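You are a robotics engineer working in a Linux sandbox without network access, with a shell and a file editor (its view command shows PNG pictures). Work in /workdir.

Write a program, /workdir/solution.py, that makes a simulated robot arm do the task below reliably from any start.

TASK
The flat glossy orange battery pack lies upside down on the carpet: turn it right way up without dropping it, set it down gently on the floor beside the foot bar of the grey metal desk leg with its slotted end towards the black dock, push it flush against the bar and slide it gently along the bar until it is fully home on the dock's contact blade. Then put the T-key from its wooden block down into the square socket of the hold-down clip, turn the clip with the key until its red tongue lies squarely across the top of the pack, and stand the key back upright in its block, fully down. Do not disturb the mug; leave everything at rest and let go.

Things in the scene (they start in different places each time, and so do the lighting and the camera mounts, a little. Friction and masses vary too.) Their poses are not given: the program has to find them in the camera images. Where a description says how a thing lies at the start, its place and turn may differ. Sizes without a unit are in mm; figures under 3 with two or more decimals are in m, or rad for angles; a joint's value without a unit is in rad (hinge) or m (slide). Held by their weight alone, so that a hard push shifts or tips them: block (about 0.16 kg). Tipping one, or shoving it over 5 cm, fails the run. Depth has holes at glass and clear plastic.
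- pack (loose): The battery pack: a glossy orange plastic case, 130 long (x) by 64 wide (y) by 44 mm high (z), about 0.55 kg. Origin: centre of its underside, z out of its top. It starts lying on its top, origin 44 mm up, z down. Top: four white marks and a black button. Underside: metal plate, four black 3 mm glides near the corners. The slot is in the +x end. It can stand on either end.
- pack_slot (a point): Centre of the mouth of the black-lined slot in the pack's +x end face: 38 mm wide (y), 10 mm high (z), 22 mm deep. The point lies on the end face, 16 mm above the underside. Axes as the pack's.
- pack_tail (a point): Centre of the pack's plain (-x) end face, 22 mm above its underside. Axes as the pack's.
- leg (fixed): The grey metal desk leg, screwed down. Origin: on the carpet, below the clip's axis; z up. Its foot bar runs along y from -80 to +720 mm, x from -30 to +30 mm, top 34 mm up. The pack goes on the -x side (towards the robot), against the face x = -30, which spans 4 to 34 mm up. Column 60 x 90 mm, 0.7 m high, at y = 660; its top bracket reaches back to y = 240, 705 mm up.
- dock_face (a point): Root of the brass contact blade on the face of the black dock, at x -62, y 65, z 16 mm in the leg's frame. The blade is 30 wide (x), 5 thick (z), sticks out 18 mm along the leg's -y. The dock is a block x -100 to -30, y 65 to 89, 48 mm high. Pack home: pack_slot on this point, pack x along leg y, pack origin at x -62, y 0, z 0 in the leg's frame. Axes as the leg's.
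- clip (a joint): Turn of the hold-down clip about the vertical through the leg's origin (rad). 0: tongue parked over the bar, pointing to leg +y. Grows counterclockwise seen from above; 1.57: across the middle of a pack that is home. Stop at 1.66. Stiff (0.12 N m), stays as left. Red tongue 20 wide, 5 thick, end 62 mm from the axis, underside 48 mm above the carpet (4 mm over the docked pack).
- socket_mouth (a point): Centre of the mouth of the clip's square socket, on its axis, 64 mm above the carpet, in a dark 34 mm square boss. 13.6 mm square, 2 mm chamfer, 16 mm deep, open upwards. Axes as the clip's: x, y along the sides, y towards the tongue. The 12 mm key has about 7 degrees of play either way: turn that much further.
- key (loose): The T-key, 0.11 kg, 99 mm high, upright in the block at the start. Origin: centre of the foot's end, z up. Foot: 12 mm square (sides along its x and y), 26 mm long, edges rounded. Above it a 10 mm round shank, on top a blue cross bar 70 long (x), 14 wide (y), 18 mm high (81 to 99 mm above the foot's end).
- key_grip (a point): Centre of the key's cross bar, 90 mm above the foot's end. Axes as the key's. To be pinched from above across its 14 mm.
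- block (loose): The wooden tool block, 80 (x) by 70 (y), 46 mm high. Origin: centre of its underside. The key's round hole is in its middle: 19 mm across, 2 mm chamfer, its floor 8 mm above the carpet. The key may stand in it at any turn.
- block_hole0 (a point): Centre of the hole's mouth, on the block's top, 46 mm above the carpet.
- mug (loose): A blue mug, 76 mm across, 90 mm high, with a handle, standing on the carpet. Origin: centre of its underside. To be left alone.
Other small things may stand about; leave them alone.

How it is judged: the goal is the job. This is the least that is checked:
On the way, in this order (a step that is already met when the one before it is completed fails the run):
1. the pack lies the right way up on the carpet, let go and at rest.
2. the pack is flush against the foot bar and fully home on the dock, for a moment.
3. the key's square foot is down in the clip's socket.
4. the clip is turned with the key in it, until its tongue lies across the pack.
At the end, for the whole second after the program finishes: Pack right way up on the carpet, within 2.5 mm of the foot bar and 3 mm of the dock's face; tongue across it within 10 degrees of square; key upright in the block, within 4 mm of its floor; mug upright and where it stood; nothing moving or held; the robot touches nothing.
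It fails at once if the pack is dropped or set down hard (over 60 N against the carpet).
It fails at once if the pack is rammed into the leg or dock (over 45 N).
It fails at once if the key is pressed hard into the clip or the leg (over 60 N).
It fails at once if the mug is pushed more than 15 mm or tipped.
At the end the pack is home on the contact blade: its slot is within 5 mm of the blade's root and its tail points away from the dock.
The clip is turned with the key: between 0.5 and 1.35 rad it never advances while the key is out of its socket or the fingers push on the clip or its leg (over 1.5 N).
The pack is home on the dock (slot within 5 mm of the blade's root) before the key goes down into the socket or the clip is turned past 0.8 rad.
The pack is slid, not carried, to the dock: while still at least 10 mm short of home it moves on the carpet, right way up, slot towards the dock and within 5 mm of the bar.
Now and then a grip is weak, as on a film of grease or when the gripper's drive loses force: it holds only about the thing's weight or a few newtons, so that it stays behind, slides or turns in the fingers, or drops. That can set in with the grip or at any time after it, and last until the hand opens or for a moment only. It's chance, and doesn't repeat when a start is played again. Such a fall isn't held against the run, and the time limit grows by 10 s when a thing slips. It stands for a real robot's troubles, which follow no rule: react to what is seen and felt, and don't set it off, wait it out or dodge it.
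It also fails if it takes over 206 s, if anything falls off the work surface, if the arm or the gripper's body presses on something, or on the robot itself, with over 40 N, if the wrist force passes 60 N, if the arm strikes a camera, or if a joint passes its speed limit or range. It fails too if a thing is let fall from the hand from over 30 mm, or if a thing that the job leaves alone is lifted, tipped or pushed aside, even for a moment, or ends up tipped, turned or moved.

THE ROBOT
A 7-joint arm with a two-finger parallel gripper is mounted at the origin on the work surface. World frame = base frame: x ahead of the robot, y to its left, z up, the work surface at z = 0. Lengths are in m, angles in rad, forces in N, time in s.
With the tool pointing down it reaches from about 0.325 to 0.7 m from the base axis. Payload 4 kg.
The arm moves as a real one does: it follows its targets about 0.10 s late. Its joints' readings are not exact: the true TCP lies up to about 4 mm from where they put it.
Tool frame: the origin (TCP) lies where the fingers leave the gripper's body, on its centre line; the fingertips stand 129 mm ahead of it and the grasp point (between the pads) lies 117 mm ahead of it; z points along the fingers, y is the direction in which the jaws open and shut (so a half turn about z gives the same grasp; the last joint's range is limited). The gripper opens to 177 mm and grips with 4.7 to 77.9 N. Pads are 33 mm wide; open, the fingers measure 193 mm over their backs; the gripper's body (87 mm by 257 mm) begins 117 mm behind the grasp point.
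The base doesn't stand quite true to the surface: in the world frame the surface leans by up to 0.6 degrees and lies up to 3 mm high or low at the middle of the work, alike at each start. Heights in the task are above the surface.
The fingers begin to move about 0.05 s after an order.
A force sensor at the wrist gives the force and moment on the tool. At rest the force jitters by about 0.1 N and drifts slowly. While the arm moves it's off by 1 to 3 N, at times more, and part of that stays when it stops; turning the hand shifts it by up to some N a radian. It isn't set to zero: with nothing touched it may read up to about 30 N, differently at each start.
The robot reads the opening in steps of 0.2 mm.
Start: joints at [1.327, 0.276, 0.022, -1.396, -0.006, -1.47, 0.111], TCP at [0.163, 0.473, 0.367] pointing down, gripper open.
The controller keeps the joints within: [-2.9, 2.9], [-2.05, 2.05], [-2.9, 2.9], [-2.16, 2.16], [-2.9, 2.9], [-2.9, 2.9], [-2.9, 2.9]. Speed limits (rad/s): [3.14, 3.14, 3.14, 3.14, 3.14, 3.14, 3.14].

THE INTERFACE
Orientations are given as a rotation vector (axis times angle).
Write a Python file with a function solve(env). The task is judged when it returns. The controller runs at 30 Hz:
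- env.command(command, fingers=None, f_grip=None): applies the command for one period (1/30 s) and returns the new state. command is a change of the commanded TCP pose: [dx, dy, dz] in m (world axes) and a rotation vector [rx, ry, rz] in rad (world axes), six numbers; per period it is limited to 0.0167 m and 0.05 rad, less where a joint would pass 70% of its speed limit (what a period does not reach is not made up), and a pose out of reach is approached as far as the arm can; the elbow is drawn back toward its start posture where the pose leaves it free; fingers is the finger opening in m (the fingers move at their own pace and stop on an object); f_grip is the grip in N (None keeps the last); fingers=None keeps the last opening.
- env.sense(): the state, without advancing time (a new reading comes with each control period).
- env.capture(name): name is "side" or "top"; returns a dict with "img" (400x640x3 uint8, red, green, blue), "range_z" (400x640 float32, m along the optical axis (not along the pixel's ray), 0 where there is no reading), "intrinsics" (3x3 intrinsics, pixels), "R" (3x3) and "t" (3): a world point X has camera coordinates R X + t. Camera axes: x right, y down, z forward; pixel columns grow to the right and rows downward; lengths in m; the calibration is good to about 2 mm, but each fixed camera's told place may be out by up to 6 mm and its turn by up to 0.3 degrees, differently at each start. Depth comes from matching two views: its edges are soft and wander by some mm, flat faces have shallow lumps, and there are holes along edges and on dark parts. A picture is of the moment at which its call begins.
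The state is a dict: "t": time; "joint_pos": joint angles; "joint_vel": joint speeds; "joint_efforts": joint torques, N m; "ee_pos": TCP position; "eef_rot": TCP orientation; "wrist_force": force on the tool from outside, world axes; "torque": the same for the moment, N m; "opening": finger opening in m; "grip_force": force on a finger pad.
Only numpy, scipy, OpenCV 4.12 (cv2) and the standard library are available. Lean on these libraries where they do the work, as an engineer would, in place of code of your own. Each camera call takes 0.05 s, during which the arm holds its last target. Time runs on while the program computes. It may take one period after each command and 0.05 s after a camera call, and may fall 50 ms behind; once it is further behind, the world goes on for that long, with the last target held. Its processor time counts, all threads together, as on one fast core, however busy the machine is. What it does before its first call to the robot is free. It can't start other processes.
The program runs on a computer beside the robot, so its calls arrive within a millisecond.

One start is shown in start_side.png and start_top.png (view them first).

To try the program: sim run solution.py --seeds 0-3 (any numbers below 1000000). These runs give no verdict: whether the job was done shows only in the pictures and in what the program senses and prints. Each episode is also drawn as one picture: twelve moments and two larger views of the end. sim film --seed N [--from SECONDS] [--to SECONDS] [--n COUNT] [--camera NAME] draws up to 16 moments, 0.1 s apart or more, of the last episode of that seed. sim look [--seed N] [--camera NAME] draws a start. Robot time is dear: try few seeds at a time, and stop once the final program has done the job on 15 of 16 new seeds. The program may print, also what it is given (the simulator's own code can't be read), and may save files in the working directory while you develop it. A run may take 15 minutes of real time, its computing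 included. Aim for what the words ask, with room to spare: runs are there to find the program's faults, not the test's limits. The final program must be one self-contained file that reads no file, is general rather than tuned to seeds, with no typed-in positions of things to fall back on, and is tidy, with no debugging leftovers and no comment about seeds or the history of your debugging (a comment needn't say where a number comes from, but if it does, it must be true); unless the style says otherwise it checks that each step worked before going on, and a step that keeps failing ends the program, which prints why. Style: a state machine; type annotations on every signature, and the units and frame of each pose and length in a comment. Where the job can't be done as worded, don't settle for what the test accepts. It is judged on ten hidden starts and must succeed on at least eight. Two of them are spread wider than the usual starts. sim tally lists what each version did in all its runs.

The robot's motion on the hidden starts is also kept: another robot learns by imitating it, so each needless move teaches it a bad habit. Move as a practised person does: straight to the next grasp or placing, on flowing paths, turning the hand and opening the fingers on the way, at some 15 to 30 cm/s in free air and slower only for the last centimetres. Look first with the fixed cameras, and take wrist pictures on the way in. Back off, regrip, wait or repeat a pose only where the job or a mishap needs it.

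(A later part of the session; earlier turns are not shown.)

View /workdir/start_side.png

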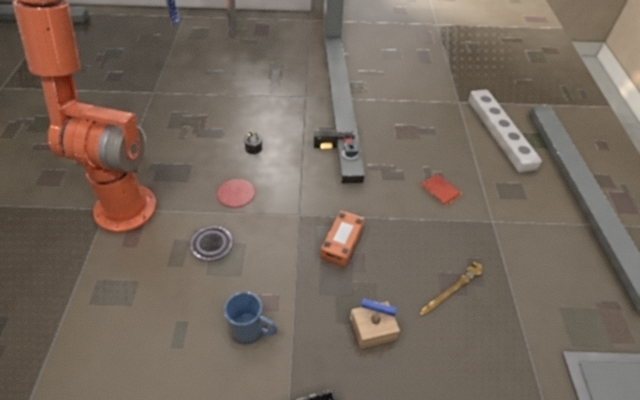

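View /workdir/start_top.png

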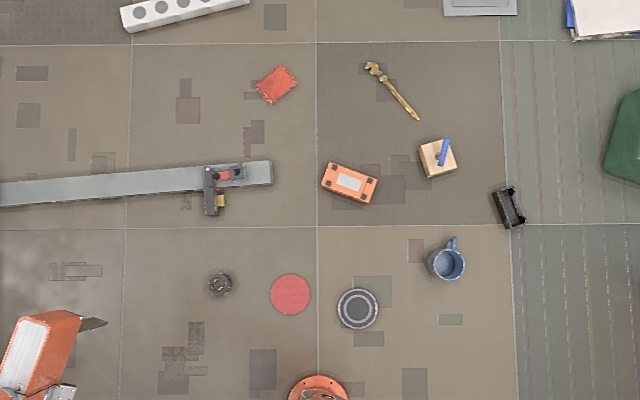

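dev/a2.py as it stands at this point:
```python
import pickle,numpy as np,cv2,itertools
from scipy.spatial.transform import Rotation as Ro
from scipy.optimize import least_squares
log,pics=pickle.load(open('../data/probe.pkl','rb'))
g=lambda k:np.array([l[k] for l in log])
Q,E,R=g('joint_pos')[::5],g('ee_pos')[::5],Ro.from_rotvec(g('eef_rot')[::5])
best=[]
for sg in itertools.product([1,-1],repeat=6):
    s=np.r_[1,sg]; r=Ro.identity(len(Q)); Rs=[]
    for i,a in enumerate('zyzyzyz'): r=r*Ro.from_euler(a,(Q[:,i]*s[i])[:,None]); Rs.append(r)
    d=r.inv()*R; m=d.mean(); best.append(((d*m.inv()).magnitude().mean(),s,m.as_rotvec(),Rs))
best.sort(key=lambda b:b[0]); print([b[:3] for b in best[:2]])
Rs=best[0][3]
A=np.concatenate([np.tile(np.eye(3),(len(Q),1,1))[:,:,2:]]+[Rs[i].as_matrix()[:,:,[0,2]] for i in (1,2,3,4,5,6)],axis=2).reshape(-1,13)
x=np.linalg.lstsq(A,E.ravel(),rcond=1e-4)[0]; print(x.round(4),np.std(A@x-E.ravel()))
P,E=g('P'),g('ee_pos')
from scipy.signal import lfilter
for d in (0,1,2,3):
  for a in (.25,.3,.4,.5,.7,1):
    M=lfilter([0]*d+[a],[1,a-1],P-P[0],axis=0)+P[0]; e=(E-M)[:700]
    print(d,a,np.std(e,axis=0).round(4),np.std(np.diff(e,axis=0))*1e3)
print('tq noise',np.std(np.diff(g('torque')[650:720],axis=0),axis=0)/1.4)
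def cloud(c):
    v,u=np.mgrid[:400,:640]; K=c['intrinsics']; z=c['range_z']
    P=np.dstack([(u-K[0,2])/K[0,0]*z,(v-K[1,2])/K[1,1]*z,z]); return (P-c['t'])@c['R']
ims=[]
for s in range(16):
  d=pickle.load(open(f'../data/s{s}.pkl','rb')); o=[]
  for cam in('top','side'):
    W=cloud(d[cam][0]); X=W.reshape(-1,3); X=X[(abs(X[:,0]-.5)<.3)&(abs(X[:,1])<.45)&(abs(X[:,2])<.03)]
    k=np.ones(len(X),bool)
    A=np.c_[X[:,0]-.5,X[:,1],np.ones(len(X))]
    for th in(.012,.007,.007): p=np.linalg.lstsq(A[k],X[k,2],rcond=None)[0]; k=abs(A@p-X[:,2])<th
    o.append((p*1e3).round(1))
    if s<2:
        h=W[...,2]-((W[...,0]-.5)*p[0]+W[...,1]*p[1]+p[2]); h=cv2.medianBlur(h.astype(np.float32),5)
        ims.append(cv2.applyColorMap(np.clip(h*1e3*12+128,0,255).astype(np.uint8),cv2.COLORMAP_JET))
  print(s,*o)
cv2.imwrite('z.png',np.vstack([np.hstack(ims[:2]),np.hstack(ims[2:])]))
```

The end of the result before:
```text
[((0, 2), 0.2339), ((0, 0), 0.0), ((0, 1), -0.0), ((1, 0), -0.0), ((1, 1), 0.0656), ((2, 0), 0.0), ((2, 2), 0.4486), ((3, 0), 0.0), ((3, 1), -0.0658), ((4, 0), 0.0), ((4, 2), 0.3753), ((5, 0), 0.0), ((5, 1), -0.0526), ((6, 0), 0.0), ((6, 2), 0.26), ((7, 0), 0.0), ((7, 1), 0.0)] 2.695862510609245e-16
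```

```bash
cd /workdir/dev; cat > p1_head.py <<'E'
"""Turn the battery pack over, dock it, lock the clip with the T-key and put the key back.

Units are m, rad, N and s. "World" is the robot's base frame, with the carpet taken as z = 0.
A hand pose is (x, y, z, yaw, tilt): the grasp point in the world, the heading of the tool's
x axis, and the lean of the hand towards that heading. The jaws always close horizontally.
"""
from __future__ import annotations

import itertools
from collections import Counter, deque
from dataclasses import dataclass
from enum import Enum, auto
from typing import Any, Callable, Iterator, Sequence

import cv2
import numpy as np
from scipy import ndimage, signal
from scipy.optimize import least_squares
from scipy.spatial.transform import Rotation

Array = np.ndarray
UP = np.array([0.0, 0.0, 1.0])  # world

# Sizes of the things, m.
PACK_HALF = np.array([0.065, 0.032, 0.022])  # pack frame, whose origin here is the case's centre
SLOT = np.array([0.065, 0.0, -0.006])  # centre of the slot's mouth, pack frame
PACK_HOME = np.array([-0.062, 0.0, 0.022])  # centre of the docked pack, leg frame
SOCKET_MOUTH, SOCKET_DEPTH = 0.064, 0.016  # height above the carpet; depth below the mouth
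HOLE_MOUTH, HOLE_DEPTH = 0.046, 0.038  # the same for the hole in the block
TONGUE_TOP = 0.053  # above the carpet
CROSS_BAR_HALF = np.array([0.035, 0.007, 0.009])  # key frame, whose origin here is the bar's centre
KEY_LENGTH = 0.090  # from the cross bar's centre to the foot's end
KEY_PLAY = np.radians(7)  # of the key in the socket, either way

# Sizes of the hand, m, tool frame.
GRASP_AHEAD = 0.117  # from the TCP to the grasp point
TIP_AHEAD = 0.012  # from the grasp point to the fingertips
PAD_HALF_WIDTH = 0.0165
FINGER_THICKNESS = 0.008


class Failure(Exception):
    """The job cannot go on; the message says why."""


# ---------------------------------------------------------------------------------- geometry

def rot_z(angle: float) -> Array:
    """Matrix of a turn about z, rad."""
    return Rotation.from_euler("z", angle).as_matrix()


def heading(vector: Array) -> float:
    """Direction of a vector seen from above, rad."""
    return float(np.arctan2(vector[1], vector[0]))


def wrap(angle: float, period: float = 2 * np.pi) -> float:
    """The angle brought within half a period of zero, rad."""
    return (angle + period / 2) % period - period / 2


def box_points(low: Sequence[float], high: Sequence[float], counts: Sequence[int]) -> Array:
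    """A regular grid of points that fills a box, m, in the frame of its corners."""
    return np.array(list(itertools.product(*map(np.linspace, low, high, counts))))


@dataclass
class Frame:
    """A rigid pose: axes as columns and origin (m), both in the parent frame."""
    rot: Array
    pos: Array

    def out(self, points: Array | Sequence[float]) -> Array:
        """Points of this frame in the parent frame, m."""
        return np.asarray(points) @ self.rot.T + self.pos

    def into(self, points: Array) -> Array:
        """Points of the parent frame in this frame, m."""
        return (points - self.pos) @ self.rot

    def __matmul__(self, child: Frame) -> Frame:
        return Frame(self.rot @ child.rot, self.out(child.pos))

    def inverse(self) -> Frame:
        return Frame(self.rot.T, -self.pos @ self.rot)

    def slid(self, change: Array) -> Frame:
        """This pose shifted by (x, y) in m and turned about its own vertical in rad."""
        return Frame(rot_z(change[2]) @ self.rot, self.pos + [change[0], change[1], 0.0])

    def pivoted(self, change: Array, axis: int) -> Frame:
        """This pose shifted along its other two axes (m) and turned about its own `axis` (rad)."""
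        turn = Rotation.from_rotvec(np.eye(3)[axis] * change[2]).as_matrix()
        return self @ Frame(turn, np.insert(change[:2], axis, 0.0))


E
cat > p2_vision.py <<'E'
# ------------------------------------------------------------------------------------ vision

class View:
    """One picture, with the world point (m) and the colour of each pixel."""

    def __init__(self, shot: dict[str, Array], camera: Frame) -> None:
        self.camera = camera  # pose of the camera in the world
        self.lens = shot["intrinsics"]
        self.depth = cv2.medianBlur(shot["range_z"], 3)
        self.red = shot["img"][..., 0].astype(np.float32)
        lab = cv2.cvtColor(shot["img"], cv2.COLOR_RGB2Lab).astype(np.float32)
        self.redness = lab[..., 1] - 128
        self.blueness = 128 - lab[..., 2]
        rows, columns = np.indices(self.depth.shape, np.float32)
        scaled = cv2.merge([columns * self.depth, rows * self.depth, self.depth])
        self.points = cv2.transform(scaled, np.c_[camera.rot @ np.linalg.inv(self.lens), camera.pos])
        self.height = np.where(self.depth > 0, self.points[..., 2], 0)

    def pixels(self, points: Array) -> Array:
        """Where world points (m) appear, as (column, row)."""
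        scaled = self.camera.into(points) @ self.lens.T
        return scaled[..., :2] / scaled[..., 2:]

    def sample(self, image: Array, points: Array) -> Array:
        """The image's values where world points (m) appear."""
        return ndimage.map_coordinates(image, np.moveaxis(self.pixels(points), -1, 0)[::-1], order=1)

    def hidden(self, points: Array) -> Array:
        """Which world points (m) lie well behind something else."""
        return self.sample(self.depth, points) < self.camera.into(points)[..., 2] - 0.03

    def on_level(self, mask: Array, height: float) -> Array:
        """World points (m) where the rays of the masked pixels meet a height above the carpet."""
        rows, columns = np.nonzero(mask)
        rays = np.c_[columns, rows, np.ones(len(rows))] @ (self.camera.rot @ np.linalg.inv(self.lens)).T
        return self.camera.pos + rays * (height - self.camera.pos[2]) / rays[:, 2:]

    def near_robot(self) -> Array:
        """Mask of the pixels that show the work area, without the robot's foot."""
        radius = cv2.magnitude(self.points[..., 0].copy(), self.points[..., 1].copy())
        return (radius > 0.2) & (radius < 0.9) & (self.depth > 0)


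def levelled_camera(shot: dict[str, Array]) -> Frame:
    """The camera's world pose, corrected so that the carpet it sees lies at z = 0."""
    camera = Frame(shot["R"], shot["t"]).inverse()
    view = View(shot, camera)
    points = view.points[view.near_robot() & (np.abs(view.height) < 0.025)][::20].astype(float)
    middle = points.mean(axis=0) * [1, 1, 0]
    basis = points - middle
    basis[:, 2] = 1.0
    floor = np.ones(len(points), bool)
    for band in (0.010, 0.005, 0.005):
        plane = np.linalg.lstsq(basis[floor], points[floor, 2], rcond=None)[0]
        floor = np.abs(basis @ plane - points[:, 2]) < band
    level = Rotation.from_rotvec([-plane[1], plane[0], 0.0]).as_matrix()
    return Frame(level, middle - level @ (middle + plane[2] * UP)) @ camera


def blobs(mask: Array, least: int) -> Iterator[Array]:
    """Masks of the connected regions with at least so many pixels, the largest first."""
    _, labels, stats, _ = cv2.connectedComponentsWithStats(mask.astype(np.uint8))
    for label in 1 + np.argsort(-stats[1:, cv2.CC_STAT_AREA]):
        if stats[label, cv2.CC_STAT_AREA] >= least:
            yield labels == label


def grown(mask: Array, size: int) -> Array:
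    """The mask dilated with a square of so many pixels."""
    return cv2.dilate(mask.astype(np.uint8), np.ones((size, size), np.uint8)) > 0


def rectangle(points: Array) -> tuple[Frame, Array]:
    """World pose (x along the long side) and sides (m) of the rectangle around level points."""
    centre, sides, angle = cv2.minAreaRect(points[:, :2].astype(np.float32))
    yaw = np.radians(angle) + (np.pi / 2 if sides[1] > sides[0] else 0.0)
    return Frame(rot_z(yaw), np.r_[centre, points[0, 2]]), np.sort(sides)[::-1]


def fit_outline(view: View, colour: Array, half: Array, place: Callable[[Array], Frame],
                searches: Sequence[float], usable: Callable[[Array], Array] | None = None) -> Array | None:
    """Fit the outline of a box (half sizes, m) to the edges at which a colour falls off.

    `place` gives the box's world pose for a change (m, m, rad); the best change is returned, or
    None if too little of the outline shows. Each pass searches so many pixels either way.
    `usable` picks, from points in the box's frame, those that nothing is known to cover.
    """
    corners = box_points(-half, half, (2, 2, 2))
    change = np.zeros(3)
    for search in searches:
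        pose = place(change)
        hull = cv2.convexHull(view.pixels(pose.out(corners)).astype(np.float32), returnPoints=False)[:, 0]
        outline, normals = [], []
        for start, end in zip(corners[hull], corners[np.roll(hull, -1)]):
            along = np.diff(view.pixels(pose.out([start, end])), axis=0)[0]
            length = np.linalg.norm(along)
            for share in np.linspace(0.0, 1.0, int(length / 1.5) + 2)[1:-1]:
                outline.append(start + share * (end - start))
                normals.append([along[1] / length, -along[0] / length])
        outline, normals = np.array(outline), np.array(normals)
        pixels = view.pixels(pose.out(outline))
        steps = np.arange(-search, search + 0.1, 0.25)
        probes = pixels[:, None] + normals[:, None] * steps[:, None]
        profiles = ndimage.map_coordinates(colour, np.moveaxis(probes, -1, 0)[::-1], order=1)
        fall = -ndimage.gaussian_filter1d(profiles, 3.0, order=1, mode="nearest") * 4
        edges = pixels + normals * steps[fall.argmax(axis=1), None]
        good = (fall.max(axis=1) > 2.5) & ~view.hidden(pose.out(outline * 0.8)) & ~view.hidden(pose.out(outline * 1.2))
        if usable is not None:
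            good = (fall.max(axis=1) > 2.5) & usable(outline)
        if good.mean() < 0.25:
            return None

        def misfit(trial: Array) -> Array:
            apart = view.pixels(place(trial).out(outline[good])) - edges[good]
            return np.r_[np.sum(apart * normals[good], axis=1), trial * [20, 20, 1]]

        change = least_squares(misfit, change, loss="soft_l1", f_scale=0.4, x_scale=[1, 1, 20],
                               xtol=1e-3, ftol=1e-3, max_nfev=12).x
    return change


def refine_pack(view: View, pack: Frame) -> Frame | None:
    """The world pose of a resting pack that is within about 15 mm of the given one."""
    change = fit_outline(view, view.redness, PACK_HALF, pack.slid, (8, 3))
    if change is None:
        return None
    pack = pack.slid(change)
    upright = np.abs(pack.rot[2]) > 0.7
    lid = pack.out(box_points(-0.7 * PACK_HALF, 0.7 * PACK_HALF, np.where(upright, 1, 7)))
    lid[:, 2] = pack.pos[2] + PACK_HALF @ upright
    level = np.abs(view.sample(view.height, lid) - lid[:, 2]) < 0.007
    return pack if level.sum() > max(12, 0.75 * np.sum(~view.hidden(lid))) else None


def mark_evidence(view: View, pack: Frame) -> float:
    """How well the metal plate and the slot show where a world pose of the pack puts them."""
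    evidence = 0.0
    towards = pack.into(view.camera.pos)
    towards /= np.linalg.norm(towards)
    plate = pack.out(box_points((-0.02, -0.008, -0.022), (0.02, 0.008, -0.022), (5, 3, 1)))
    if -towards[2] > 0.25 and not view.hidden(plate).any():
        evidence += 1.0 if np.median(view.sample(view.redness, plate)) < 9 else -1.0
    slot = SLOT + box_points((0, -0.012, -0.002), (0, 0.012, 0.002), (1, 5, 2))
    if towards[0] > 0.2 and not view.hidden(pack.out(slot)).any():
        shade = view.sample(view.red, pack.out(slot)).mean() / view.sample(view.red, pack.out(slot + 0.015 * UP)).mean()
        evidence += np.clip((0.8 - shade) * 4, -1, 1)
    return evidence


def find_pack(top: View, side: View, expected: Array) -> Frame | None:
    """The world pose of the pack, on whichever face it rests.

    Where the marks leave its turn open, the one nearest the expected axes (world) is taken.
    """
    orange = (top.redness > 11) & (top.height > 0.02) & (top.height < 0.145) & top.near_robot()
    for blob in blobs(cv2.morphologyEx(orange.astype(np.uint8), cv2.MORPH_CLOSE, np.ones((3, 3))), 200):
        height = np.percentile(top.height[blob], 65)
        upright = int(np.argmin(np.abs(2 * PACK_HALF - height)))
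        lid, sides = rectangle(top.on_level(blob & (top.height > height - 0.012), height))
        long, short = np.delete(np.arange(3), upright)
        if np.abs(sides - 2 * PACK_HALF[[long, short]]).max() > 0.02:
            continue
        rot = np.zeros((3, 3))
        rot[:, [long, short, upright]] = lid.rot
        rot[:, short] *= np.linalg.det(rot)
        box = refine_pack(top, Frame(rot, lid.pos - PACK_HALF[upright] * UP))
        if box is None:
            continue
        sightings = [(top, box), (side, refine_pack(side, box))]

        def score(signs: tuple[int, int, int]) -> float:
            marks = sum(mark_evidence(view, Frame(seen.rot * signs, seen.pos)) for view, seen in sightings if seen)
            return marks + 0.05 * np.sum(box.rot * signs * expected)

        return Frame(box.rot * max(((1, 1, 1), (1, -1, -1), (-1, 1, -1), (-1, -1, 1)), key=score), box.pos)
    return None


def find_held_pack(top: View, hand: Frame, expected: Frame, jaw_axis: int) -> Frame:
    """The world pose of the held pack, which may have slid or turned between the pads.

    `hand` is the world pose of the grasp point; `jaw_axis` is the pack's axis across the jaws.
    """
    points = top.points[(top.redness > 11) & (top.height > 0.02) & (top.height < 0.25)]
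    local = hand.into(points)
    between = (np.abs(local[:, 1]) < 0.7 * PACK_HALF[jaw_axis]) & (np.linalg.norm(local, axis=1) < 0.105)
    points = points[between & (local[:, 2] > 0.02 - GRASP_AHEAD)]
    if len(points) < 60:
        return expected
    points = points[::1 + len(points) // 150]
    half = np.delete(PACK_HALF, jaw_axis)

    def misfit(change: Array) -> Array:
        beyond = np.abs(np.delete(expected.pivoted(change, jaw_axis).into(points), jaw_axis, axis=1)) - half
        return np.r_[beyond.max(axis=1), 0.25 * change[:2], 0.015 * change[2]] / 0.003

    def fit(angle: float) -> Any:
        return least_squares(misfit, [0.0, 0.0, angle], loss="soft_l1", x_scale=[1, 1, 20], ftol=1e-3, max_nfev=15)

    best = fit(0.0)
    if np.abs(best.x / [0.012, 0.012, 0.1]).max() > 1 or best.cost > 0.3 * len(points):
        best = min([best, *map(fit, (-1.4, -0.9, -0.45, 0.45, 0.9, 1.4))], key=lambda result: result.cost)
    return expected.pivoted(best.x, jaw_axis)


def find_leg(top: View) -> Frame | None:
    """The world pose of the desk leg: a long straight bar with the clip's boss on it."""
    raised = (top.height > 0.02) & (top.height < 0.08)
    pack = grown((top.redness > 11) & raised & (top.blueness < -15), 5)
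    for blob in blobs(raised & ~pack, 2000):
        points = top.on_level(blob & (top.height < 0.04), 0.034)[:, :2]
        on_bar = np.ones(len(points), bool)
        for _ in range(3):
            line = cv2.fitLine(points[on_bar].astype(np.float32), cv2.DIST_L2, 0, 1e-4, 1e-4)[:, 0].astype(float)
            along, middle = line[:2], line[2:]
            across = np.array([along[1], -along[0]])
            on_bar = np.abs((points - middle) @ across) < 0.038
        boss = top.on_level(blob & (top.height > 0.058), SOCKET_MOUTH)[:, :2]
        boss = boss[np.abs((boss - middle) @ across) < 0.025]
        if len(boss) < 40 or np.ptp(points[on_bar] @ along) < 0.3:
            continue
        origin = middle + along * np.median((boss - middle) @ along)
        leg = Frame(rot_z(heading(middle - origin) - np.pi / 2), np.r_[origin, 0.0])
        return centred_on_socket(top, leg)
    return None


def centred_on_socket(top: View, leg: Frame) -> Frame:
    """The leg's world pose, moved to where the boss shows darkest around the socket."""
    shifts = box_points((-0.004, -0.006, 0), (0.004, 0.006, 0), (17, 25, 1))
    mouth = box_points((-0.005, -0.005, SOCKET_MOUTH - 0.004), (0.005, 0.005, SOCKET_MOUTH - 0.004), (5, 5, 1))
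    shade = top.sample(top.red, leg.out(shifts[:, None] + mouth)).mean(axis=1)
    return Frame(leg.rot, leg.out(shifts[shade.argmin()]))


def find_clip_angle(top: View, leg: Frame) -> float | None:
    """The clip's turn, rad: the direction in which its red tongue lies, leg frame."""
    red = (top.redness > 12) & (top.redness > -1.3 * top.blueness) & (top.height > 0.035) & (top.height < 0.07)
    points = leg.into(top.on_level(red, TONGUE_TOP))
    radius = np.linalg.norm(points[:, :2], axis=1)
    tongue = points[(radius > 0.02) & (radius < 0.064)]
    return wrap(heading(np.median(tongue, axis=0)) - np.pi / 2) if len(tongue) > 25 else None


def find_key(top: View) -> Frame | None:
    """The world pose of the key's cross bar, with z along the shank away from the foot."""
    blue = (top.blueness > 14) & (top.redness > -0.1 * top.blueness) & (top.height < 0.16) & top.near_robot()
    for blob in blobs(blue, 60):
        height = np.percentile(top.height[blob], 70)
        lid, sides = rectangle(top.on_level(blob, height))
        if not (0.055 < sides[0] < 0.085 and sides[1] < 0.03):
            continue
        if height > 0.085:
            key = Frame(lid.rot, lid.pos - CROSS_BAR_HALF[2] * UP)
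        else:
            shank = box_points((0, 0.025, -0.002), (0, 0.085, -0.002), (1, 13, 1))
            rise = [top.sample(top.height, lid.out(shank * [1, sign, 1])).mean() for sign in (1, -1)]
            back = lid.rot[:, 1] * np.sign(rise[1] - rise[0])
            key = Frame(np.c_[np.cross(UP, back), UP, back], lid.pos - CROSS_BAR_HALF[1] * UP)
        change = fit_outline(top, top.blueness, CROSS_BAR_HALF, key.slid, (3, 2), lambda points: np.True_)
        return key if change is None else key.slid(change)
    return None


def find_held_key(side: View, expected: Frame) -> Frame | None:
    """The world pose of the pinched key, from the ends of its cross bar beside the pads."""
    change = fit_outline(side, side.blueness, CROSS_BAR_HALF, lambda trial: expected.pivoted(trial, 1), (6, 3, 2),
                         lambda points: np.abs(points[:, 0]) > PAD_HALF_WIDTH + 0.006)
    return None if change is None else expected.pivoted(change, 1)


E
cat > tv.py <<'E'
import pickle,time,sys
exec(open('p1_head.py').read()+open('p2_vision.py').read())
def draw(view,im,fr,half,sc,o,col=(0,255,0)):
    c=box_points(-half,half,(2,2,2)); p=(view.pixels(fr.out(c))-o+.5)*sc-.5
    for i in range(8):
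        for j in (1,2,4):
            if i<i^j: cv2.line(im,tuple((p[i]*16).astype(int)),tuple((p[i^j]*16).astype(int)),col,1,cv2.LINE_AA,4)
def crop(view,shot,fr,half,sc=3,n=36):
    o=view.pixels(fr.pos).astype(int)-n
    im=cv2.resize(np.pad(shot['img'],((99,99),(99,99),(0,0)))[o[1]+99:o[1]+99+2*n,o[0]+99:o[0]+99+2*n,::-1],None,fx=sc,fy=sc,interpolation=cv2.INTER_CUBIC)
    draw(view,im,fr,half,sc,o); return im
if __name__=='__main__':
  out=[]
  for s in range(16):
    d=pickle.load(open(f'../data/s{s}.pkl','rb')); t=time.process_time()
    T,S=[View(d[n][0],levelled_camera(d[n][0])) for n in('top','side')]
    t1=time.process_time()
    pack=find_pack(T,S,np.diag([1,-1,-1.])); leg=find_leg(T); key=find_key(T); ps=refine_pack(S,pack); ca=find_clip_angle(T,leg)
    t2=time.process_time()
    ev=[round(float(mark_evidence(S,Frame(ps.rot*g,ps.pos))),2) for g in((1,1,1),(-1,-1,1))]
    f=lambda F:f'{(F.pos*1e3).round(1)} {np.degrees(heading(F.rot[:,0])):.1f}'
    print(s,'pack',f(pack),pack.rot[2,2].round(),((ps.pos-pack.pos)*1e3).round(1)[:2],ev,'leg',f(leg),'clip',round(np.degrees(ca),1),'key',f(key),round(t1-t,2),round(t2-t1,2))
    out.append(np.hstack([crop(T,d['top'][0],pack,PACK_HALF),crop(S,d['side'][0],ps,PACK_HALF),crop(T,d['top'][0],leg@Frame(np.eye(3),UP*.064),np.array([.017,.017,0]),4,27),crop(T,d['top'][0],key,CROSS_BAR_HALF,4,27)]))
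  cv2.imwrite('z.png',np.hstack([np.vstack(out[:8]),np.vstack(out[8:])]))
E
OMP_NUM_THREADS=1 python3 tv.py
```

View /workdir/dev/z.png

```text
0 pack [546.  -91.4  18.2] -93.9 -1.0 [-7.5  2.8] [1.21, 1.0] leg [593.6 206.6   0. ] -8.2 clip 5.0 key [ 624.6 -274.5   96. ] 151.6 0.14 0.04
1 pack [587.   43.8  18.2] 95.6 -1.0 [ 9.6 -3.9] [1.0, 0.59] leg [578.1 252.8   0. ] 7.4 clip 16.2 key [ 590.2 -295.6   95.4] 176.3 0.03 0.04
2 pack [454.4  77.6  18.8] 108.7 -1.0 [-3.4  8.6] [1.0, 0.91] leg [576.8 208.6   0. ] -6.7 clip 10.6 key [ 615.7 -286.4   95.2] 127.0 0.02 0.04
3 pack [586.1 -13.   18. ] 115.8 -1.0 [-0.3  6.9] [1.0, 0.59] leg [558.7 202.    0. ] 1.2 clip -1.5 key [ 582.  -308.5   95.4] 160.2 0.02 0.04
4 pack [485.9 -20.8  19. ] 83.1 -1.0 [-2.3  0.7] [1.0, 0.16] leg [601.1 218.4   0. ] -7.1 clip 16.1 key [ 604.2 -308.3   94.7] 158.1 0.03 0.04
5 pack [ 540.4 -129.    18.4] 95.5 -1.0 [-2.3  5.6] [1.0, 0.98] leg [596.4 236.4   0. ] -3.7 clip 14.6 key [ 577.3 -307.3   95. ] 132.1 0.02 0.04
6 pack [528.1   0.6  18.4] 93.5 -1.0 [5.1 8.3] [1.0, 0.86] leg [577.8 208.1   0. ] -1.9 clip 6.7 key [ 629.3 -294.1   96.9] 17.9 0.03 0.04
7 pack [579.7  -9.6  18.2] 98.1 -1.0 [-3.7  5.6] [1.0, 0.82] leg [586.1 238.9   0. ] -4.3 clip 10.0 key [ 592.  -278.9   94.9] 0.4 0.03 0.04
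8 pack [452.6 -28.2  18.4] 88.5 -1.0 [-5.8 -0.6] [1.0, 0.91] leg [574.1 243.2   0. ] 4.5 clip 18.3 key [ 623.8 -310.    95.7] 152.6 0.02 0.04
9 pack [487.1  90.9  18.5] 102.6 -1.0 [-13.1   2.5] [1.0, 0.66] leg [607.5 208.3   0. ] 4.3 clip 9.6 key [ 621.5 -272.3   96.4] 167.1 0.02 0.04
Traceback (most recent call last):
  File "/workdir/dev/tv.py", line 20, in <module>
    ev=[round(float(mark_evidence(S,Frame(ps.rot*g,ps.pos))),2) for g in((1,1,1),(-1,-1,1))]
                                          ^^^^^^
AttributeError: 'NoneType' object has no attribute 'rot'
```

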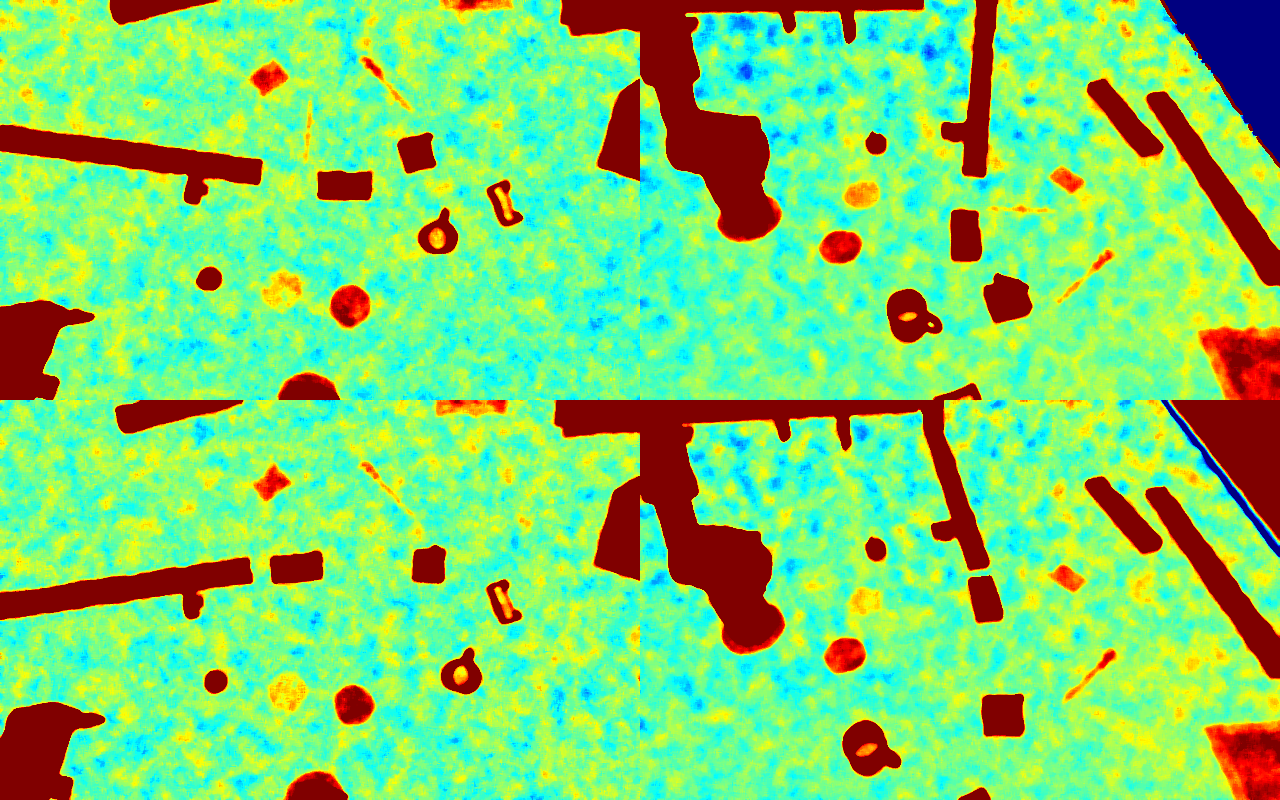

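```bash
cd /workdir/dev; cat > tv2.py <<'E'
from tv import *
def rect(view,img,fr,ax,ay,z):
    g=np.stack(np.meshgrid(ax,ay[::-1]),-1); P=np.concatenate([g,np.full(g.shape[:2]+(1,),z)],-1)
    return np.dstack([view.sample(img[...,k].astype(float),fr.out(P)) for k in(2,1,0)]).astype(np.uint8)
A=[];B=[]
for s in range(16):
    d=pickle.load(open(f'../data/s{s}.pkl','rb'))
    T,S=[View(d[n][0],levelled_camera(d[n][0])) for n in('top','side')]
    leg=find_leg(T); pack=find_pack(T,S,np.diag([1,-1,-1.]))
    im=rect(T,d['top'][0]['img'],leg,np.arange(-.04,.04,.00033333)[:240],np.arange(-.04,.08,.00033333)[:360],.064)
    cv2.rectangle(im,(69,189),(171,291),(0,255,0)); cv2.putText(im,f'{np.degrees(find_clip_angle(T,leg)):.0f}',(5,20),0,.7,(0,255,255)); A.append(im)
    ch=fit_outline(S,S.redness,PACK_HALF,pack.slid,(8,3))
    B.append(crop(S,d['side'][0],pack.slid(ch) if ch is not None else pack,PACK_HALF,3,40))
    B.append(cv2.cvtColor(cv2.resize(np.clip(cv2.getRectSubPix(S.redness,(80,80),tuple(S.pixels(pack.pos)))*6,0,255).astype(np.uint8),(240,240)),cv2.COLOR_GRAY2BGR))
cv2.imwrite('z.png',np.vstack([np.hstack(A[:8]),np.hstack(A[8:])]+[np.hstack(B[i*8:i*8+8]) for i in range(4)]))
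E
python3 tv2.py
```

View /workdir/dev/z.png

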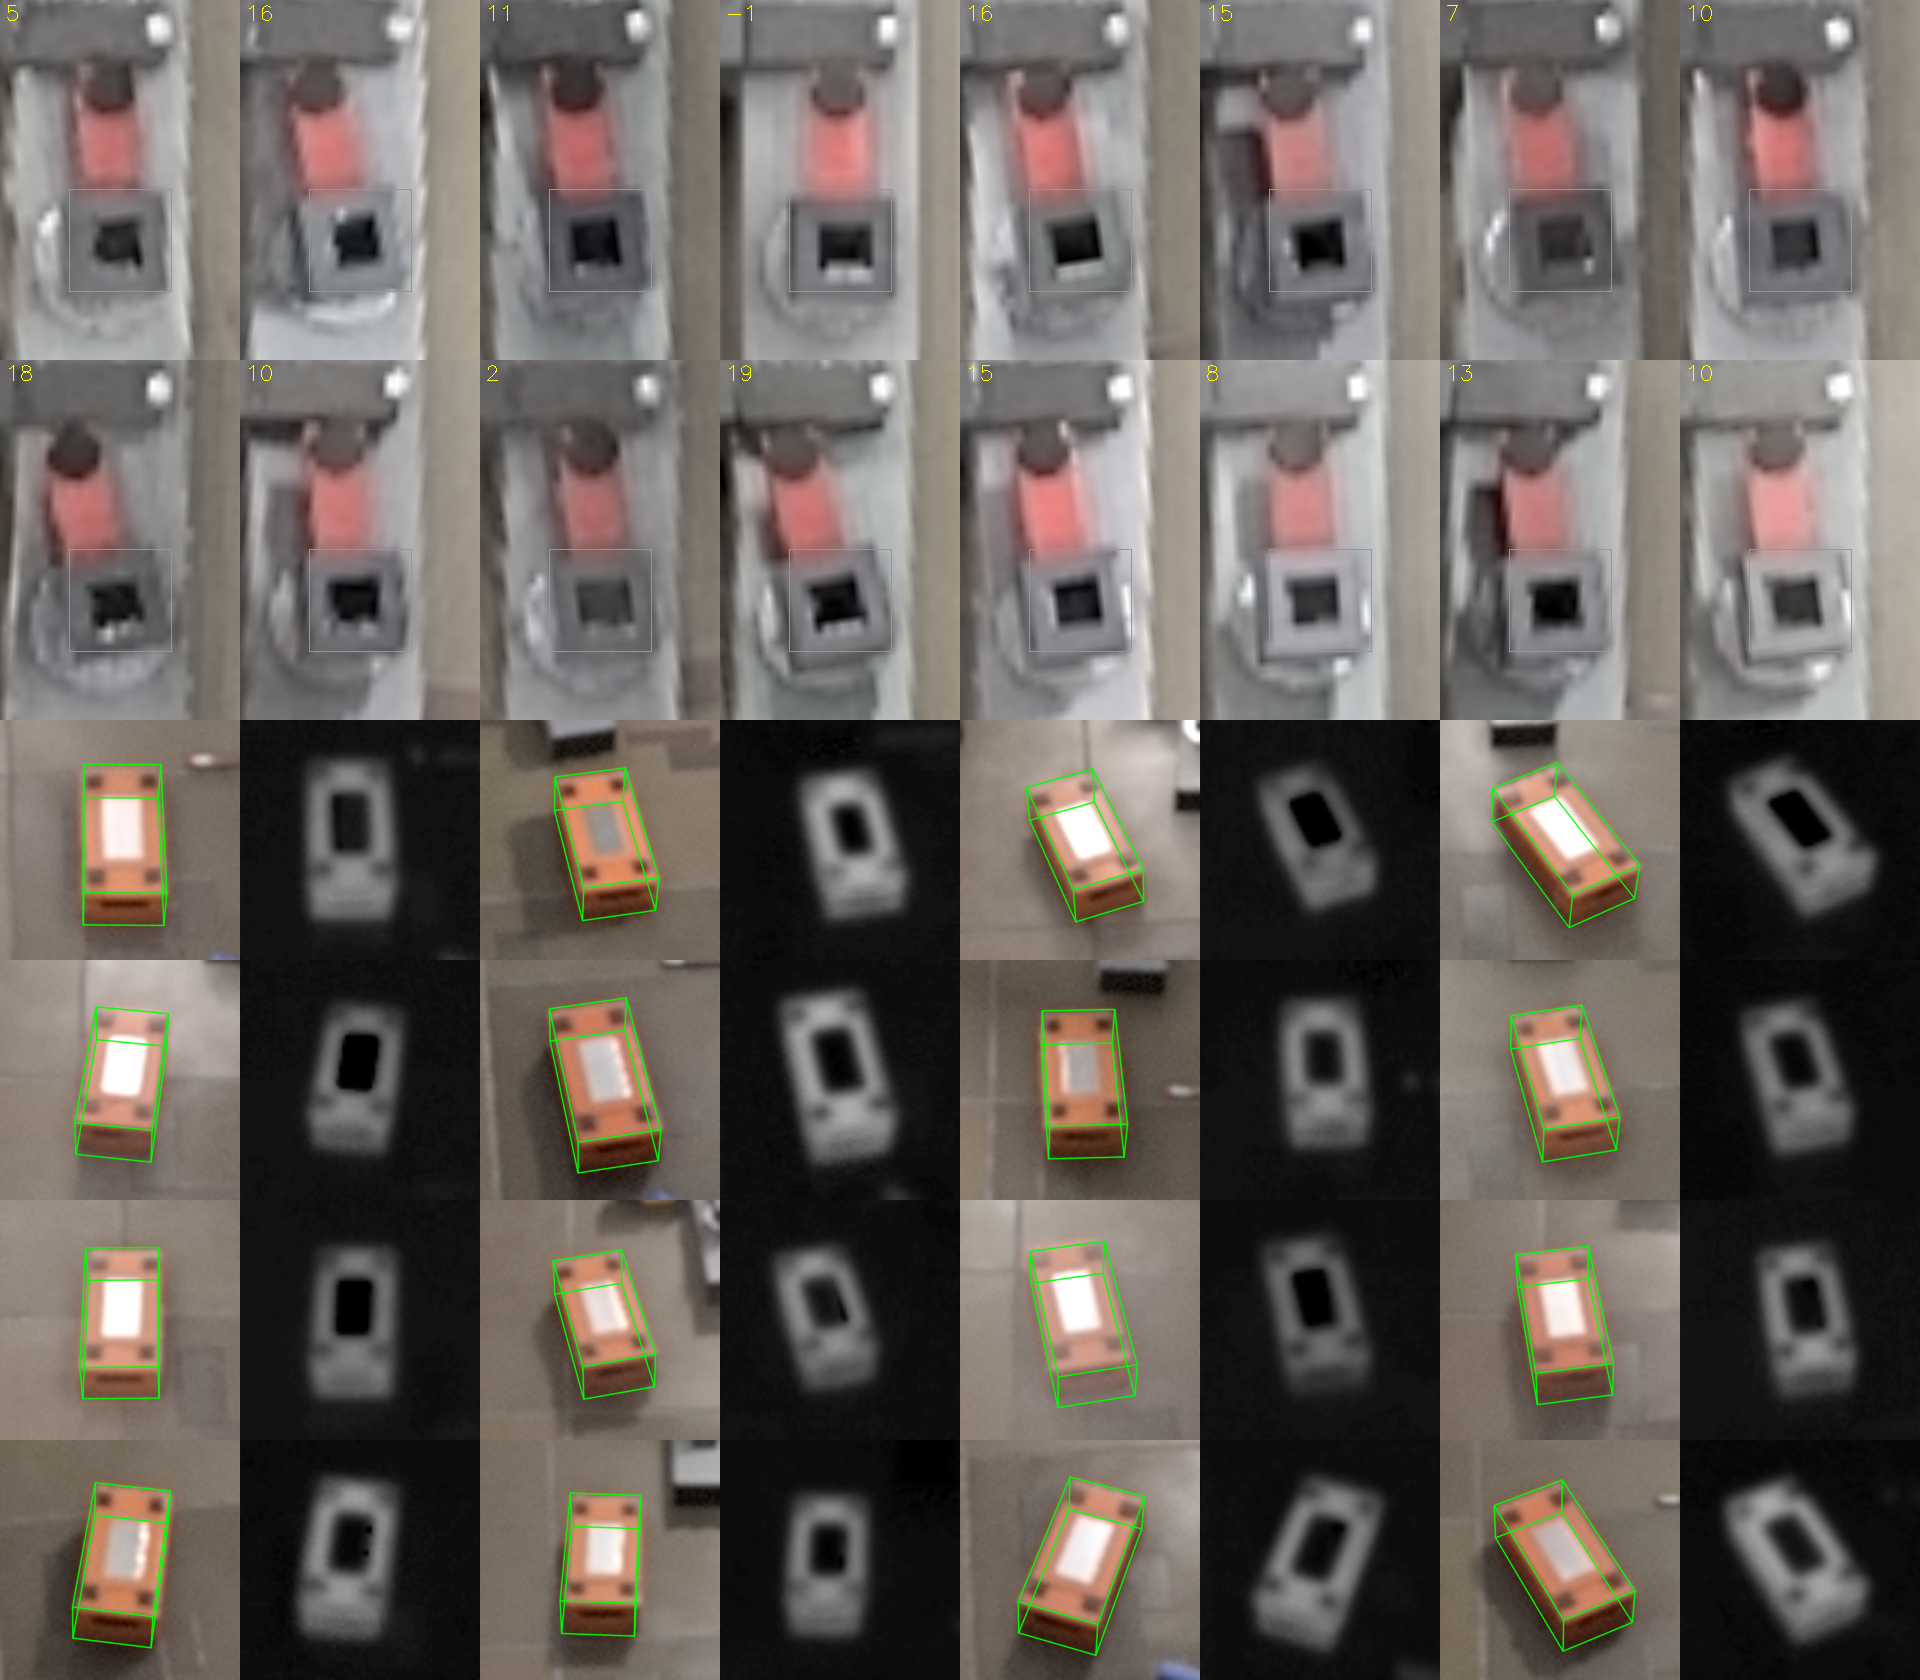

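```bash
cd /workdir/dev; python3 - <<'E'
import re
h=open('p1_head.py').read()
h=h.replace("""PACK_HALF = np.array([0.065, 0.032, 0.022])  # pack frame, whose origin here is the case's centre
""","""PACK_HALF = np.array([0.065, 0.032, 0.022])  # pack frame, whose origin here is the pack's centre
GLIDE = 0.003  # how far the glides stand out from the case
""")
open('p1_head.py','w').write(h)
v=open('p2_vision.py').read()
def rep(a,b):
    global v
    assert a in v,a
    v=v.replace(a,b)
rep("""def fit_outline(view: View, colour: Array, half: Array, place: Callable[[Array], Frame],
                searches: Sequence[float], usable: Callable[[Array], Array] | None = None) -> Array | None:
    \"\"\"Fit the outline of a box (half sizes, m) to the edges at which a colour falls off.
""","""def fit_outline(view: View, colour: Array, corners: Array, place: Callable[[Array], Frame],
                searches: Sequence[float], usable: Callable[[Array], Array]) -> Array | None:
    \"\"\"Fit the outline of a box (corners in its own frame, m) to the edges where a colour falls off.
""")
rep("""    `usable` picks, from points in the box's frame, those that nothing is known to cover.
    \"\"\"
    corners = box_points(-half, half, (2, 2, 2))
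""","""    `usable` picks, from outline points in the box's frame, those that nothing covers.
    \"\"\"
""")
a=v.index("        good = (fall.max"); b=v.index("        if good.mean()")
v=v[:a]+"""        strength = fall.max(axis=1)
        good = usable(outline) & (strength > max(1.0, 0.25 * np.percentile(strength, 80)))
"""+v[b:]
rep("""    change = fit_outline(view, view.redness, PACK_HALF, pack.slid, (8, 3))
""","""    def in_sight(outline: Array) -> Array:
        return ~view.hidden(pack.out(outline * 0.8)) & ~view.hidden(pack.out(outline * 1.2))

    case = box_points(GLIDE * UP - PACK_HALF, PACK_HALF, (2, 2, 2))
    change = fit_outline(view, view.redness, case, pack.slid, (8, 3), in_sight)
""")
rep("lid[:, 2]) < 0.007","lid[:, 2]) < 0.009")
a=v.index("    slot = SLOT +"); b=v.index("    return evidence")
v=v[:a]+"""    face = pack.out(SLOT + box_points((0, -0.012, -0.013), (0, 0.012, 0.015), (1, 7, 15)))
    if towards[0] > 0.2 and not view.hidden(face).any():
        shades = view.sample(view.red, face).reshape(7, 15).mean(axis=0)
        groove = max(min(shades[:row].max(), shades[row:].max()) - shades[row] for row in range(4, 10))
        evidence += np.clip((groove - 3) / 8, -0.4, 1.0)
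"""+v[b:]
a=v.index("        box = refine_pack(top"); b=v.index("def find_held_pack")
v=v[:a]+"""        centre = lid.pos - PACK_HALF[upright] * UP
        if abs(centre[2] - PACK_HALF[upright]) < 0.007:
            centre[2] = PACK_HALF[upright]
        box = refine_pack(top, Frame(rot, centre))
        if box is not None:
            return turned_by_marks(box, [(top, box), (side, refine_pack(side, box))], expected)
    return None


"""+v[b:]
rep("def find_pack(",'''def turned_by_marks(box: Frame, sightings: Sequence[tuple[View, Frame | None]], expected: Array) -> Frame:
    """Of the four world poses in which the pack fills this box, the one that its marks show.

    Where the marks leave it open, the one nearest the expected axes (world) is taken.
    """
    def score(signs: tuple[int, int, int]) -> float:
        marks = sum(mark_evidence(view, Frame(seen.rot * signs, seen.pos)) for view, seen in sightings if seen)
        return marks + 0.05 * np.sum(box.rot * signs * expected)

    return Frame(box.rot * max(((1, 1, 1), (1, -1, -1), (-1, 1, -1), (-1, -1, 1)), key=score), box.pos)


def find_pack(''')
rep('''    """The world pose of the pack, on whichever face it rests.

    Where the marks leave its turn open, the one nearest the expected axes (world) is taken.
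    """''','''    """The world pose of the pack, on whichever face it rests; `expected` are its likeliest axes."""''')
rep("fit_outline(top, top.blueness, CROSS_BAR_HALF, key.slid","fit_outline(top, top.blueness, CROSS_BAR, key.slid")
rep("fit_outline(side, side.blueness, CROSS_BAR_HALF,","fit_outline(side, side.blueness, CROSS_BAR,")
rep("box_points((-0.005, -0.005, SOCKET_MOUTH - 0.004), (0.005, 0.005, SOCKET_MOUTH - 0.004), (5, 5, 1))","box_points((-0.007, -0.007, SOCKET_MOUTH - 0.001), (0.007, 0.007, SOCKET_MOUTH - 0.001), (8, 8, 1))")
a=v.index("    red = (top.redness > 12)"); b=v.index("def find_key")
v=v[:a]+"""    angles = np.radians(np.arange(-30.0, 120.0, 0.5))
    tongue = box_points((-0.009, 0.021, TONGUE_TOP - 0.001), (0.009, 0.045, TONGUE_TOP - 0.001), (10, 8, 1))
    turned = tongue @ Rotation.from_euler("z", -angles[:, None]).as_matrix()
    red = top.sample(top.redness + 0.7 * np.minimum(top.blueness, 0), leg.out(turned)).mean(axis=1)
    return float(np.average(angles, weights=red > 0.85 * red.max())) if red.max() > 6 else None


"""+v[b:]
open('p2_vision.py','w').write(v)
h=open('p1_head.py').read()
h=h.replace("@dataclass\nclass Frame","CROSS_BAR = box_points(-CROSS_BAR_HALF, CROSS_BAR_HALF, (2, 2, 2))  # corners, key frame\n\n\n@dataclass\nclass Frame")
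open('p1_head.py','w').write(h)
E
OMP_NUM_THREADS=1 python3 tv.py
```

View /workdir/dev/z.png

```text
0 pack [545.3 -91.2  22. ] -92.3 -1.0 [-6.8  0.9] [2.0, 1.0] leg [593.1 206.2   0. ] -8.2 clip 3.0 key [ 624.6 -274.5   96. ] 151.6 0.13 0.05
1 pack [588.2  44.8  22. ] -86.1 -1.0 [ 8.1 -6.6] [2.0, 1.0] leg [577.7 251.7   0. ] 7.4 clip 13.8 key [ 590.2 -295.6   95.4] 176.3 0.04 0.05
2 pack [454.2  77.3  22. ] -71.4 -1.0 [-2.7  6.5] [2.0, 1.0] leg [575.3 208.3   0. ] -6.7 clip 6.3 key [ 615.7 -286.4   95.2] 127.0 0.02 0.04
3 pack [584.3 -13.   22. ] -65.2 -1.0 [2.3 5.2] [2.0, 1.0] leg [560.2 201.5   0. ] 1.2 clip -0.3 key [ 582.  -308.5   95.4] 160.2 0.02 0.04
4 pack [484.9 -20.8  22. ] -97.8 -1.0 [-1.2  2.1] [2.0, 1.0] leg [599.6 218.5   0. ] -7.1 clip 12.5 key [ 604.2 -308.3   94.7] 158.1 0.02 0.04
5 pack [ 539.1 -128.6   22. ] -84.6 -1.0 [-0.8  3.7] [2.0, 1.0] leg [596.3 234.4   0. ] -3.7 clip 11.2 key [ 577.3 -307.3   95. ] 132.1 0.02 0.04
6 pack [528.2   0.8  22. ] -86.6 -1.0 [4.1 6.8] [2.0, 1.0] leg [578.8 208.1   0. ] -1.9 clip 8.8 key [ 629.3 -294.1   96.9] 17.9 0.02 0.04
7 pack [578.4  -9.4  22. ] -82.5 -1.0 [-2.8  4. ] [2.0, 1.0] leg [584.6 238.    0. ] -4.3 clip 5.5 key [ 592.  -278.9   94.9] 0.4 0.02 0.04
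8 pack [451.9 -28.4  22. ] -91.7 -1.0 [-4.7 -2. ] [2.0, 1.0] leg [573.1 242.6   0. ] 4.5 clip 16.0 key [ 623.8 -310.    95.7] 152.6 0.02 0.04
9 pack [486.1  90.2  22. ] -77.5 -1.0 [-12.4   3.4] [2.0, 1.0] leg [605.5 207.6   0. ] 4.3 clip 5.0 key [ 621.5 -272.3   96.4] 167.1 0.02 0.04
10 pack [502.6 -62.8  22. ] -80.3 -1.0 [-3.8  6.1] [1.16, 1.0] leg [603.7 202.1   0. ] -5.9 clip 4.5 key [ 603.1 -322.1   96.2] 6.3 0.02 0.05
11 pack [461.7 -28.7  22. ] -81.9 -1.0 [ 5.3 -0.2] [1.77, 1.0] leg [555.1 218.8   0. ] -7.4 clip 16.2 key [ 578.4 -275.3   96.3] 158.7 0.02 0.04
12 pack [561.5 -70.   22. ] -102.0 -1.0 [-7.3  2.5] [2.0, 1.0] leg [570.3 245.3   0. ] -5.6 clip 13.0 key [ 596.  -312.8   95.5] 159.8 0.02 0.04
13 pack [498.9  77.5  22. ] -93.2 -1.0 [-11.1  -5.2] [2.0, 1.0] leg [603.2 240.    0. ] -4.0 clip 4.2 key [ 585.  -270.8   96.3] 175.4 0.02 0.04
14 pack [ 539.1 -130.2   22. ] -112.6 -1.0 [ 0.2 -2.6] [2.0, 1.0] leg [593.6 215.9   0. ] 5.9 clip 9.5 key [ 610.1 -292.8   94.7] 156.1 0.02 0.04
15 pack [518.8 -67.8  22. ] -64.9 -1.0 [-4.5  1.3] [1.52, 1.0] leg [589.7 238.2   0. ] -7.3 clip 7.0 key [ 607.6 -318.7   95.7] 18.4 0.03 0.04
```

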